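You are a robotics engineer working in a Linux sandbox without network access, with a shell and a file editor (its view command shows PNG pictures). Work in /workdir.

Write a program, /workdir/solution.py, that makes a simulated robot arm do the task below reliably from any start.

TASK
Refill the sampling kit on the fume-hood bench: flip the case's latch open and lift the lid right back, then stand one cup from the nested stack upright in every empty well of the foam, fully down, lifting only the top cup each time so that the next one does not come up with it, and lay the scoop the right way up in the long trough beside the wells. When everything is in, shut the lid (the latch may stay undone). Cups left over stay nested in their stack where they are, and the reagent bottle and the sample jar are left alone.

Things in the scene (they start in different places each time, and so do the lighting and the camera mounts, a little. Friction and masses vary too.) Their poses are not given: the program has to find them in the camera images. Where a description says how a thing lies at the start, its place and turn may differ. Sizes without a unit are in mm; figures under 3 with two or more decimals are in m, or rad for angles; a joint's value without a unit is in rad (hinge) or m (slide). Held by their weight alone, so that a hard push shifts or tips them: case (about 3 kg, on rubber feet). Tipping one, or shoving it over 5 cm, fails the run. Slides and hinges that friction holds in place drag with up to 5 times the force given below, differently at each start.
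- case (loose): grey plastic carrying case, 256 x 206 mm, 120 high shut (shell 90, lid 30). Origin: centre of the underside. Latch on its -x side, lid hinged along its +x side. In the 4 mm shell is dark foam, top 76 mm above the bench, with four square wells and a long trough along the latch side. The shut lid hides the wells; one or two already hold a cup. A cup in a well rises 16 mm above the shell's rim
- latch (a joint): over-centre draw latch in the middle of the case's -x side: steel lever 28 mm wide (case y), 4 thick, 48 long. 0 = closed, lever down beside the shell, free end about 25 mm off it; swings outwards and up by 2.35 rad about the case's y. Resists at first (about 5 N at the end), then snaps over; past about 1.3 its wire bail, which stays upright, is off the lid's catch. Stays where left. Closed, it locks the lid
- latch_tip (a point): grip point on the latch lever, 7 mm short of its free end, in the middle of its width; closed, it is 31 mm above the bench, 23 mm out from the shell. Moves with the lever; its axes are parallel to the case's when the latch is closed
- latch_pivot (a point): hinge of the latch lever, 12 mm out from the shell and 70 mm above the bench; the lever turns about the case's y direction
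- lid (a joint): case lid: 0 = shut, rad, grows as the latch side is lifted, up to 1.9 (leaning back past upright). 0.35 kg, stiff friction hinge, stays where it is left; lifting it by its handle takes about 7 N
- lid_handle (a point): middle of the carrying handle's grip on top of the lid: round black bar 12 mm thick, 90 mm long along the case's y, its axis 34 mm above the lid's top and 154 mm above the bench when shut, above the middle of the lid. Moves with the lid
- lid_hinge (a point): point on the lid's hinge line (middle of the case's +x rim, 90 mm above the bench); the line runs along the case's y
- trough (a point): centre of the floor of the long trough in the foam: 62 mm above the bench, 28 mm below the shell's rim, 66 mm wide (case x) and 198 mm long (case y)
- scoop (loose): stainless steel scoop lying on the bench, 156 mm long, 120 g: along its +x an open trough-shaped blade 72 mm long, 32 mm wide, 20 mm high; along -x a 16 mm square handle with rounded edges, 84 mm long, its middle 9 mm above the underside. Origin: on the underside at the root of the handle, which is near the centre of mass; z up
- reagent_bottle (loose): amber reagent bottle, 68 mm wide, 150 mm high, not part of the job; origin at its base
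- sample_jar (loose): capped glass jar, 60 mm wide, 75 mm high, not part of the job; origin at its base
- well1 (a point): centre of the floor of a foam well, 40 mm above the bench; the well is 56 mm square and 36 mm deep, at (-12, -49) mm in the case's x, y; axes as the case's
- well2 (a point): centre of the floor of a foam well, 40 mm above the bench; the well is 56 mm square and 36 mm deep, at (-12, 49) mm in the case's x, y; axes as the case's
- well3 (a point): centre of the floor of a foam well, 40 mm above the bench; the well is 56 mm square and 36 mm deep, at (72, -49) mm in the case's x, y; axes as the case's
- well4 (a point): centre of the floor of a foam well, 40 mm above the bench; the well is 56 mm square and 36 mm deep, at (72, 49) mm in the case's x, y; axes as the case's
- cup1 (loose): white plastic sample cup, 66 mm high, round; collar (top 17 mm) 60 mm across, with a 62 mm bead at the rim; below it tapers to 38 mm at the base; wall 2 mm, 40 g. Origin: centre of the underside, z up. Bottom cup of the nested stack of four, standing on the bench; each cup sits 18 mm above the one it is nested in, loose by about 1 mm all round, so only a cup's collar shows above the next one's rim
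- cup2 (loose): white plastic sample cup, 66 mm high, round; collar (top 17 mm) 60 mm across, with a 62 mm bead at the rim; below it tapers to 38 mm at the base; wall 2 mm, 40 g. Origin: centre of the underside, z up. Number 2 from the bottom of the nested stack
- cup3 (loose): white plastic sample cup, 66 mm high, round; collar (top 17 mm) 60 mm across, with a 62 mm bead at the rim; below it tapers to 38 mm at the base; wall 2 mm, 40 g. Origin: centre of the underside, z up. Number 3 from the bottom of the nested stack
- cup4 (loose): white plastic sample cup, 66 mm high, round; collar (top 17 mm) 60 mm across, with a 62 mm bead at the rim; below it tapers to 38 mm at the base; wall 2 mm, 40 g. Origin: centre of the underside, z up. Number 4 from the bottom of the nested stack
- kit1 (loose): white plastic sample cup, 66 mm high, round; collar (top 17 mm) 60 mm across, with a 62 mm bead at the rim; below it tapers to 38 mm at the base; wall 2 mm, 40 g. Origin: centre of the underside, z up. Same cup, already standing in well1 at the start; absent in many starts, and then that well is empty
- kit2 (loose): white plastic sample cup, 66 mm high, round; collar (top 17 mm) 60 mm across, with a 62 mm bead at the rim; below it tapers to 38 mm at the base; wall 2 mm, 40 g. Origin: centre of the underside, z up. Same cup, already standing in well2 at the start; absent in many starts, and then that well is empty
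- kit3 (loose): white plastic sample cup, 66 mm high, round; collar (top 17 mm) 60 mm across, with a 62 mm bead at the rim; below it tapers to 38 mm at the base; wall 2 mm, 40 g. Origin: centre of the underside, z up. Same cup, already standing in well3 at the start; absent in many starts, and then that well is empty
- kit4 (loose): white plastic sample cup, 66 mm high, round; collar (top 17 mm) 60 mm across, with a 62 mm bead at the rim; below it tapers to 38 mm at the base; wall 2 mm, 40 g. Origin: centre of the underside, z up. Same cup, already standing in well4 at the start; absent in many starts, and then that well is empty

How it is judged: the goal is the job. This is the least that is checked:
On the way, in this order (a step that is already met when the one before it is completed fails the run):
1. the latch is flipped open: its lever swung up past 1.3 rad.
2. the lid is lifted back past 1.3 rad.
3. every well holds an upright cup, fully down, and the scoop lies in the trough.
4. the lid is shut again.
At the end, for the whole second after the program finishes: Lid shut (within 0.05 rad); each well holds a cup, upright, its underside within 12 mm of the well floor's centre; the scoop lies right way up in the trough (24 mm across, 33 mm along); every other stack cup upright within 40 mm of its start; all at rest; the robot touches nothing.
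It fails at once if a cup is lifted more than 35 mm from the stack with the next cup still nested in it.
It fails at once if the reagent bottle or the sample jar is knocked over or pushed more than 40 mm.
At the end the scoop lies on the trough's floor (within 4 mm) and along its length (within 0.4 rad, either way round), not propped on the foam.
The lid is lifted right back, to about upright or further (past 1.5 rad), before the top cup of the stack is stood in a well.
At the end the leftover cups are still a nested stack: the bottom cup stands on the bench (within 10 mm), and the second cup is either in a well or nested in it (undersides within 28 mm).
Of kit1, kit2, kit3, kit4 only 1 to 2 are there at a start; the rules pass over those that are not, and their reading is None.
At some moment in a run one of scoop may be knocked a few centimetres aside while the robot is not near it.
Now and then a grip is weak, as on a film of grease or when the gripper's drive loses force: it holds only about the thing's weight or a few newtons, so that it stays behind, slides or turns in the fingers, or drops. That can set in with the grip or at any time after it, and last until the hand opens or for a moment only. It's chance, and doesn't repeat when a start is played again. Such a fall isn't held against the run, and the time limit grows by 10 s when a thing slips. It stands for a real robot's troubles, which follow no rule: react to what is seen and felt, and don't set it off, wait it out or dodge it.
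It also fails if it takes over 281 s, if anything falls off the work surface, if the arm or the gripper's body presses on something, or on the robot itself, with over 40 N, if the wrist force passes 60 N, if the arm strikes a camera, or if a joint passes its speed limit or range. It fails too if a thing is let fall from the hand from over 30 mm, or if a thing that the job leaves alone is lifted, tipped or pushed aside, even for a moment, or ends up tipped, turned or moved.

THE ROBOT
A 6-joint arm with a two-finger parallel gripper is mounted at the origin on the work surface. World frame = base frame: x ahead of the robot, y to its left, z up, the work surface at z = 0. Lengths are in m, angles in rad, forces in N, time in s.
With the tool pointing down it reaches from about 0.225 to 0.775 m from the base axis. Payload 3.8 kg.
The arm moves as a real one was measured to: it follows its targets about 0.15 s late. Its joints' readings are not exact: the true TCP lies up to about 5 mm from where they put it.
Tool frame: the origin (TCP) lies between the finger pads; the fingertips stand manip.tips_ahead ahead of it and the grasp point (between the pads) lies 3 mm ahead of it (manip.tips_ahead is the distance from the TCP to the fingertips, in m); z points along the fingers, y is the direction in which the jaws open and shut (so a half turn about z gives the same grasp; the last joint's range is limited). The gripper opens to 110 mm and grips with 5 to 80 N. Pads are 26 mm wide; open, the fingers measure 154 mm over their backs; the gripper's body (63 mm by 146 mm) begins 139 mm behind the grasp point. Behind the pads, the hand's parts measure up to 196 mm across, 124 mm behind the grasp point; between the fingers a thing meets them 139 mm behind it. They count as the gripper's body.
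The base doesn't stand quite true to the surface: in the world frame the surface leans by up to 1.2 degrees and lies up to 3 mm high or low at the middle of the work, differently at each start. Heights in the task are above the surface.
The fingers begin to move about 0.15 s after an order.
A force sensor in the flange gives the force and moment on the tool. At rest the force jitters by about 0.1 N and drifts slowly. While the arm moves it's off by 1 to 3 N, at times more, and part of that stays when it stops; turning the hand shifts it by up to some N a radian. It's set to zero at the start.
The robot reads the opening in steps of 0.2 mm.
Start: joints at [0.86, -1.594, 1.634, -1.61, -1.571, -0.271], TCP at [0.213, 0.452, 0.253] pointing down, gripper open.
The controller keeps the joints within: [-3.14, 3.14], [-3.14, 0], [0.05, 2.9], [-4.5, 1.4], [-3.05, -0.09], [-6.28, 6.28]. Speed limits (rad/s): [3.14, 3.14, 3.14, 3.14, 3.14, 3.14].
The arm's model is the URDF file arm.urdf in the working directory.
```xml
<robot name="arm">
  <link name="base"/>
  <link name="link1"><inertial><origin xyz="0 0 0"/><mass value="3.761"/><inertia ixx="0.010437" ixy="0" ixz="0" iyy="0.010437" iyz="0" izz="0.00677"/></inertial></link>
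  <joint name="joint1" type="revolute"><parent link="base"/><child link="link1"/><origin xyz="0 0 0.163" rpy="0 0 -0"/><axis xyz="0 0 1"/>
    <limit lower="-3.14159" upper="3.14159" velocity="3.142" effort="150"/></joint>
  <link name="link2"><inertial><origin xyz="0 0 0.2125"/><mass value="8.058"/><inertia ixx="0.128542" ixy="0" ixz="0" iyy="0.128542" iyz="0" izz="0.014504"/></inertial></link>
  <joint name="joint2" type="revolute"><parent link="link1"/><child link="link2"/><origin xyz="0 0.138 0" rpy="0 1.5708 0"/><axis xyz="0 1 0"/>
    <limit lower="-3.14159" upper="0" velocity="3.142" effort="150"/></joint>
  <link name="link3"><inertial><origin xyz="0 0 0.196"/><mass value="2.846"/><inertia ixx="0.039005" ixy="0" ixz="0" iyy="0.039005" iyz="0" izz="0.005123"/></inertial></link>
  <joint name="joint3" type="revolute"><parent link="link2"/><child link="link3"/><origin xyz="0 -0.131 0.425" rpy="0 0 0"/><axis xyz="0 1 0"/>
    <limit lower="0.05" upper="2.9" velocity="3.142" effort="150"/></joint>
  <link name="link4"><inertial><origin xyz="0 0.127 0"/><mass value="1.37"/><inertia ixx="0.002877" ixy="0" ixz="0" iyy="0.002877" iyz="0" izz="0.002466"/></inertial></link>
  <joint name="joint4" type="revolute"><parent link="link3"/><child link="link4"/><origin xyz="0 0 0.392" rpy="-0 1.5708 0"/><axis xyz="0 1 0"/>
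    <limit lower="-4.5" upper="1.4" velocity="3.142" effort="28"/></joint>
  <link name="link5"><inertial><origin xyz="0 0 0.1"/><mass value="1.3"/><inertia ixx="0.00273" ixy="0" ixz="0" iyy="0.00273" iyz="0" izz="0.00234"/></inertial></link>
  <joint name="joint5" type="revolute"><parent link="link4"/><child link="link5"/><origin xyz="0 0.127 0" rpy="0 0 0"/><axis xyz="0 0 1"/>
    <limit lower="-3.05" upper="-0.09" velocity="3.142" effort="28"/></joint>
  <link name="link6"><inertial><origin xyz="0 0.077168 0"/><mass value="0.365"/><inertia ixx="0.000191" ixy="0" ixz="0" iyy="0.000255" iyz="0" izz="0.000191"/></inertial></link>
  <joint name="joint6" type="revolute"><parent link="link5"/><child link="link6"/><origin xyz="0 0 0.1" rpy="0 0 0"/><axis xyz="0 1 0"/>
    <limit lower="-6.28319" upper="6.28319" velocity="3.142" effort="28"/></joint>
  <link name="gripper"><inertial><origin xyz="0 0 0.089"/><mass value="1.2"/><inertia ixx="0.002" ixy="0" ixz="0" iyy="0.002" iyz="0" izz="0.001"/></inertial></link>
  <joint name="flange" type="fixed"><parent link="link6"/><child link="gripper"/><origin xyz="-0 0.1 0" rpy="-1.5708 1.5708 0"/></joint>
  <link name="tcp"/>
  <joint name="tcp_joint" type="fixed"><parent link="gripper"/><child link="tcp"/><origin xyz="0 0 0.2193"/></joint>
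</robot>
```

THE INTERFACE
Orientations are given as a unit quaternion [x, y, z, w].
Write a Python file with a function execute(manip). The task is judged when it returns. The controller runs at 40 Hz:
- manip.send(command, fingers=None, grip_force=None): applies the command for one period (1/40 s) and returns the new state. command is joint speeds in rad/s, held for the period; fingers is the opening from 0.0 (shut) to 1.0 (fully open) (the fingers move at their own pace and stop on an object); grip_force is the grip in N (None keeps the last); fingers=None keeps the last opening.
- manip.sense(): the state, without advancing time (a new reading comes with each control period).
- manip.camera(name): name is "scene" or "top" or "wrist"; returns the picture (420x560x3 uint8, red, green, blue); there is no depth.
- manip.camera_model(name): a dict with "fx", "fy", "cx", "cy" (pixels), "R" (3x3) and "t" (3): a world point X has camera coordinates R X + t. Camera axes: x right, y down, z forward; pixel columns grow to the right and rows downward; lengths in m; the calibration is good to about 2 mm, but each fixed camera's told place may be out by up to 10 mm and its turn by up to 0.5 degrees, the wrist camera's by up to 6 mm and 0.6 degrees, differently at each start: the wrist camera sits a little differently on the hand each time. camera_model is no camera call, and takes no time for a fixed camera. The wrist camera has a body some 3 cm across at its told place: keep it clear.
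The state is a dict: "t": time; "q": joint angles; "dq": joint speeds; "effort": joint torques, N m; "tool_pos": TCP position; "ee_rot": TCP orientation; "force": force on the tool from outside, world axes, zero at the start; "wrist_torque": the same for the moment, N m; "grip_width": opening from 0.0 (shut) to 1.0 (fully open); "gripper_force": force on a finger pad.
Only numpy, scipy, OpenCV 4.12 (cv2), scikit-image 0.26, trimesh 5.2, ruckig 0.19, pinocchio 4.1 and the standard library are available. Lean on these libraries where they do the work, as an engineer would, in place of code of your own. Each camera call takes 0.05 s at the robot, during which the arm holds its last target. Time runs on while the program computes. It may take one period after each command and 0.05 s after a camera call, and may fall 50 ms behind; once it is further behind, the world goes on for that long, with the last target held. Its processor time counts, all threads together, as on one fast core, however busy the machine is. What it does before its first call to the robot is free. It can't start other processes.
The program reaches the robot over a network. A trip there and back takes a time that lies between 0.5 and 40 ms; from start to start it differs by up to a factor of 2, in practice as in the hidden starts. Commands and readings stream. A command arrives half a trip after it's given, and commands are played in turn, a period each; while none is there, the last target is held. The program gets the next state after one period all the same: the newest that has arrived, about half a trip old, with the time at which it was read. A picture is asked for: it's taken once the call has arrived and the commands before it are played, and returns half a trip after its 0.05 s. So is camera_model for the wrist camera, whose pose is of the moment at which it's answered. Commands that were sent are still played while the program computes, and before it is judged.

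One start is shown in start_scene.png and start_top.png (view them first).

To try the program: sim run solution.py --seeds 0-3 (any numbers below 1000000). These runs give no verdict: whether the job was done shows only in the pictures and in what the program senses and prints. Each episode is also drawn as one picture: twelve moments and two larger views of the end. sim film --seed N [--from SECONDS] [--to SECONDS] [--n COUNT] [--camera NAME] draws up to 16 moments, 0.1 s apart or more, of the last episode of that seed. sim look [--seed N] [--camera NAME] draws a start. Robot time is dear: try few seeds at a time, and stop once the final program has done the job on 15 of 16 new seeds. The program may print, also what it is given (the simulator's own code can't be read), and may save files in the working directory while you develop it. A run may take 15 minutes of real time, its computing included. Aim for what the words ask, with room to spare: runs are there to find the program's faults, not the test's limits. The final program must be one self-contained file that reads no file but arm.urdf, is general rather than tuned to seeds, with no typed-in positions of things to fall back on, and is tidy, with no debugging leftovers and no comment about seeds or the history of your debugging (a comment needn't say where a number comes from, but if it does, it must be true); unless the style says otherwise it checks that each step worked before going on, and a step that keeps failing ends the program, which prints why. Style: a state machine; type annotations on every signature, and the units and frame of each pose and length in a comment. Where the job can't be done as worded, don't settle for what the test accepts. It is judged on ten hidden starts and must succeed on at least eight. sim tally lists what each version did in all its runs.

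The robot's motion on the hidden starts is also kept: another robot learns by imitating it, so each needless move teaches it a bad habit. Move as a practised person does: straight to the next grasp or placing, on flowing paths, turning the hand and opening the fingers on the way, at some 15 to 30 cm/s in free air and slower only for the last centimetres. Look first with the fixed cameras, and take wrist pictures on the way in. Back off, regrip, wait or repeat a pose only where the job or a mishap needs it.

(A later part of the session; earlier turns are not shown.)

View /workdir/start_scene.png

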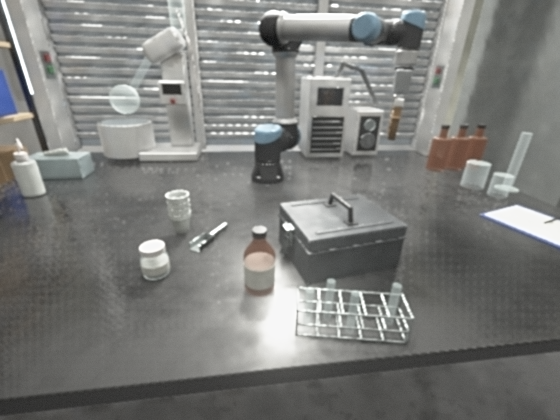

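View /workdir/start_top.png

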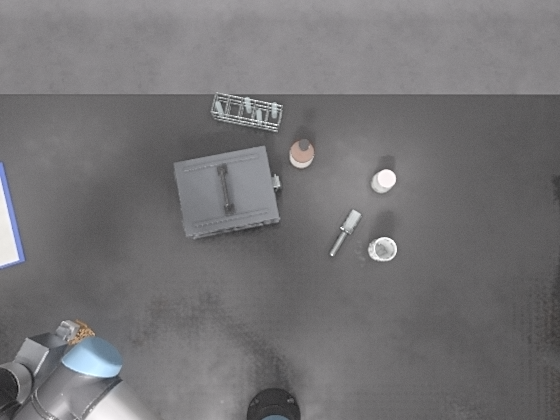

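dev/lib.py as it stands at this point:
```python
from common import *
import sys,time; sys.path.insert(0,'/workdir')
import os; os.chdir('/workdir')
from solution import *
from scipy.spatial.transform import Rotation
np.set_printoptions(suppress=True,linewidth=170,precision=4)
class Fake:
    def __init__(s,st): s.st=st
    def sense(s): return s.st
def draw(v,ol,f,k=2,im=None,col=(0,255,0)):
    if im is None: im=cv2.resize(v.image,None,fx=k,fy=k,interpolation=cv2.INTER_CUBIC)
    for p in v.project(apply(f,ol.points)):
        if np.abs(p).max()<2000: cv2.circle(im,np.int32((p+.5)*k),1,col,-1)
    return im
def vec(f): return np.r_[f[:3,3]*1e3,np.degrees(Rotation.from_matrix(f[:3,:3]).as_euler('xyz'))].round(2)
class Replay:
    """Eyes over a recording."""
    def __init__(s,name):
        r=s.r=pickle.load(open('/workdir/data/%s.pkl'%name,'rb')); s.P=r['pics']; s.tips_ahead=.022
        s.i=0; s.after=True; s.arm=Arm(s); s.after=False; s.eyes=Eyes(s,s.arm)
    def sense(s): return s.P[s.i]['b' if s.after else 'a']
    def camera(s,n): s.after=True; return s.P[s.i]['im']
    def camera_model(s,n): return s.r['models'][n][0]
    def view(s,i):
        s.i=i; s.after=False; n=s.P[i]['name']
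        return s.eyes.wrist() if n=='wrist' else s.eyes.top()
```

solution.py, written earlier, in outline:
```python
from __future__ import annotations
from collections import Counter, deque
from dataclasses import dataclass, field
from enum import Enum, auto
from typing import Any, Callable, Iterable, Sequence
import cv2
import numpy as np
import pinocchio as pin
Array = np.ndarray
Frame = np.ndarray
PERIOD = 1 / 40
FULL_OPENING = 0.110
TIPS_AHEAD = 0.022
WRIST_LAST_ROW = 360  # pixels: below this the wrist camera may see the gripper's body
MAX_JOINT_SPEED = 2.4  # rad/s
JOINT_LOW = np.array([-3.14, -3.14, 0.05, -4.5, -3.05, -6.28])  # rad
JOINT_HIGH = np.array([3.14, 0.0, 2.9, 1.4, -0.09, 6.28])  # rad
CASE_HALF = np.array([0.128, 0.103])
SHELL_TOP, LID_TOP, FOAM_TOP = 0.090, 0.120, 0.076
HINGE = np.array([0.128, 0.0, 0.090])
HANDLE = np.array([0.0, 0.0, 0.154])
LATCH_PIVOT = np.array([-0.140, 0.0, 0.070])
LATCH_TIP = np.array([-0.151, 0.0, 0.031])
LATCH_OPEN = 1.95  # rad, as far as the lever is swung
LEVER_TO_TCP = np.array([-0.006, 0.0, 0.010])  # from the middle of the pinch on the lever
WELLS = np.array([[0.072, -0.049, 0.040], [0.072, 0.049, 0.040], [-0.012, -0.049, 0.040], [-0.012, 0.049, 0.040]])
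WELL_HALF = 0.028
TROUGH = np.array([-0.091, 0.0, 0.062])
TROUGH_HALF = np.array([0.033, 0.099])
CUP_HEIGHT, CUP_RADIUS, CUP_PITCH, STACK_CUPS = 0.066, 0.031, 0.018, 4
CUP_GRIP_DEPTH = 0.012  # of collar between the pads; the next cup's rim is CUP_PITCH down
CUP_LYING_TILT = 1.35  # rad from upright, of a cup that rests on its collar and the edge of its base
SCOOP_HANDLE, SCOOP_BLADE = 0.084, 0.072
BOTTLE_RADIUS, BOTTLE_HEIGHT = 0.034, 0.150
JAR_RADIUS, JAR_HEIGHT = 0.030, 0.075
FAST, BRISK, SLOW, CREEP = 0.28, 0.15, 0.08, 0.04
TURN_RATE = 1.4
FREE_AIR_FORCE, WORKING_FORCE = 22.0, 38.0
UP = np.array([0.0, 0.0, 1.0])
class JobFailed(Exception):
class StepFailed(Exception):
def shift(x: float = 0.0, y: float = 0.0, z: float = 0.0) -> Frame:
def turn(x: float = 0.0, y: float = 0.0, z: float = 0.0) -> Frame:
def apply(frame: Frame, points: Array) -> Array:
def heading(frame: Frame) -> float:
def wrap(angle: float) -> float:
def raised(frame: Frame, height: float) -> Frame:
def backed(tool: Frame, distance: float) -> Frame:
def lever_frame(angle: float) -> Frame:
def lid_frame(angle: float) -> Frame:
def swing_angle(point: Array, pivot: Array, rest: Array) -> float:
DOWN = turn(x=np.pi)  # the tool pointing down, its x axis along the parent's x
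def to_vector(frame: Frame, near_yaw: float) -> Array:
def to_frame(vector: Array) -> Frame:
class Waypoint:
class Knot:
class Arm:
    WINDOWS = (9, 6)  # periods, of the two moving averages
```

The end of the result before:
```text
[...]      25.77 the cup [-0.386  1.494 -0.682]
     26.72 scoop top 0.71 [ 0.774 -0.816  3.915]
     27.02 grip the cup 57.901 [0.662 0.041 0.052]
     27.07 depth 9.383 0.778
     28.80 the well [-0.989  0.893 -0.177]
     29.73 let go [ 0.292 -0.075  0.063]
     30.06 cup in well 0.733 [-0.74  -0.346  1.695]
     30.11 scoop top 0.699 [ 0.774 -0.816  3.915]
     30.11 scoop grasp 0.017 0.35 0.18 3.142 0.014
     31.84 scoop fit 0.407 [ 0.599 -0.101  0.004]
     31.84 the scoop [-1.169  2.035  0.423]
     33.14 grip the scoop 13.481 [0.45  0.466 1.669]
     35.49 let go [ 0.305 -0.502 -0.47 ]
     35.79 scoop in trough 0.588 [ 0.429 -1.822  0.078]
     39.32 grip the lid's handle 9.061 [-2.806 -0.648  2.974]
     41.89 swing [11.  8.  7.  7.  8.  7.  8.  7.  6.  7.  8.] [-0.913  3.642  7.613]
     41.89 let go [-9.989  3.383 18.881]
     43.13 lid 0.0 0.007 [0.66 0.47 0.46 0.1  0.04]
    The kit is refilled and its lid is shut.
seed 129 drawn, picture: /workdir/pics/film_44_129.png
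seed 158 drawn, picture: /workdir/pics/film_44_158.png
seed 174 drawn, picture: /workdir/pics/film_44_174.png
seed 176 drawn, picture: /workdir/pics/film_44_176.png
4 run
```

```bash
cd /workdir/dev; cat > t17.py <<'E'
from lib import *
import solution; solution.DBG=lambda *a:None
for n in ('r_16262','r_9612','r_30179','r_9392','r_43505','r_9970','r_19529'):
    R=Replay(n); b=Bench(R.view(1),R.arm.frame[:3,3]); b.sight_shut_case(R.view(2)); b.sight_shut_case(R.view(4)); c0=b.case
    b.sight_stack(R.view(5)); b.count_cups(R.view(6)); print(n)
    for i,p in enumerate(R.P):
        if p['name']=='wrist' and 54<p['b']['grip_width']*110<60 and np.abs(p['b']['dq']).max()>.1 and False in b.filled:
            v=R.view(i); v.hide(apply(v.camera@np.linalg.inv(R.eyes.mount)@shift(z=.011)@DOWN,1.1*CUP_POINTS)); b.sight_interior(v); m=b.case
            w=b.filled.index(False); v2=R.view(i+1); ol=interior_outline(b.filled); v2.hide(apply(b.seat(w),1.15*CUP_POINTS))
            f=fit_outline(v2,v2.light(),ol,m,[.004,.004,.002,.001,.001,.002],.008,.15); b.filled[w]=True
            vel=(p['b']['tool_pos']-p['a']['tool_pos'])/(p['b']['t']-p['a']['t']); e=((m-f.frame)@[*WELLS[w],1])[:3]
            L=R.r['log']; print('  dt %.3f'%(p['b']['t']-p['a']['t']),'v',vel.round(2),'moving-still',(e*1e3).round(1),'ms %.0f'%(e[:2]@vel[:2]/(vel[:2]@vel[:2])*1e3),round(f.matched,2),'still-first',((f.frame-c0)[:3,3]*1e3).round(1),np.diff([l[2]['t'] for l in L[p['i']-4:p['i']+3]]).round(3))
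E
python3 t17.py
```

```text
r_16262
  dt 0.050 v [ 0.03  0.27 -0.01] moving-still [-0.1 -0.2  0.2] ms -1 0.57 still-first [3.9 2.3 1.7] [0.025 0.025 0.025 0.075 0.025 0.025]
  dt 0.050 v [ 0.05  0.21 -0.06] moving-still [ 0.7 -0.2 -0.8] ms -0 0.36 still-first [2.8 0.7 1.4] [0.025 0.025 0.025 0.075 0.025 0.025]
  dt 0.058 v [ 0.02  0.22 -0.05] moving-still [ 0.5 -0.4 -0. ] ms -2 0.69 still-first [2.9 2.1 1.9] [0.025 0.025 0.025 0.083 0.025 0.025]
r_9612
  dt 0.058 v [-0.06  0.26 -0.01] moving-still [-0.6 -3.  -0.1] ms -10 0.48 still-first [3.7 3.9 1.9] [0.025 0.025 0.025 0.083 0.025 0.025]
  dt 0.058 v [-0.1   0.25 -0.01] moving-still [-1.9  1.1  0. ] ms 7 0.49 still-first [3.2 5.7 2.1] [0.025 0.025 0.025 0.083 0.025 0.025]
  dt 0.058 v [-0.09  0.2  -0.06] moving-still [-1.1  0.7 -0.4] ms 5 0.34 still-first [1.7 5.7 1.9] [0.025 0.025 0.025 0.083 0.025 0.025]
r_30179
  dt 0.058 v [ 0.05  0.26 -0.01] moving-still [-0.1  2.8 -0.6] ms 10 0.49 still-first [2.8 1.5 2.3] [0.025 0.025 0.025 0.083 0.025 0.025]
  dt 0.050 v [ 0.1   0.2  -0.06] moving-still [0.  1.4 2. ] ms 6 0.45 still-first [ 1.8 -0.7 -0.3] [0.025 0.025 0.025 0.075 0.025 0.025]
r_9392
  dt 0.050 v [ 0.16  0.22 -0.01] moving-still [-0.7  0.8 -0.2] ms 1 0.39 still-first [ 4.8  4.4 -0.3] [0.025 0.025 0.025 0.075 0.025 0.025]
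  dt 0.050 v [ 0.15  0.17 -0.05] moving-still [ 0.1  0.7 -2.1] ms 3 0.27 still-first [3.4 4.  1.4] [0.025 0.025 0.025 0.075 0.025 0.025]
  dt 0.050 v [ 0.11  0.19 -0.06] moving-still [-0.3  1.1  0.3] ms 4 0.39 still-first [ 3.3  4.9 -0.3] [0.025 0.025 0.025 0.075 0.025 0.025]
r_43505
  dt 0.058 v [ 0.02  0.27 -0.01] moving-still [-1.8  1.6  0.3] ms 6 0.56 still-first [2.7 9.  0.2] [0.025 0.025 0.025 0.083 0.025 0.025]
  dt 0.050 v [ 0.06  0.21 -0.06] moving-still [-0.9  0.1  0.4] ms -1 0.38 still-first [1.9 6.8 0.1] [0.025 0.025 0.025 0.075 0.025 0.025]
  dt 0.050 v [ 0.02  0.22 -0.05] moving-still [-1.1 -0.1  0.3] ms -1 0.58 still-first [1.3 8.  0.1] [0.025 0.025 0.025 0.075 0.025 0.025]
r_9970
  dt 0.050 v [ 0.08  0.26 -0.01] moving-still [ 0.1  0.  -0.1] ms 0 0.34 still-first [3.8 0.1 1.5] [0.025 0.025 0.025 0.075 0.025 0.025]
  dt 0.050 v [ 0.02  0.27 -0.01] moving-still [-0.   0.5  0.1] ms 2 0.4 still-first [4.1 0.7 2.9] [0.025 0.025 0.025 0.075 0.025 0.025]
r_19529
  dt 0.058 v [-0.02  0.27 -0.01] moving-still [-1.   3.2 -0.8] ms 12 0.48 still-first [1.4 5.2 4.1] [0.025 0.025 0.025 0.083 0.025 0.025]
  dt 0.050 v [ 0.06  0.22 -0.05] moving-still [-0.4  0.6 -1.6] ms 2 0.4 still-first [1.1 4.1 5.3] [0.025 0.025 0.025 0.075 0.025 0.025]
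  dt 0.050 v [-0.02  0.22 -0.06] moving-still [-0.3  0.7 -0.4] ms 4 0.55 still-first [0.1 4.9 4. ] [0.025 0.025 0.025 0.075 0.025 0.025]
```

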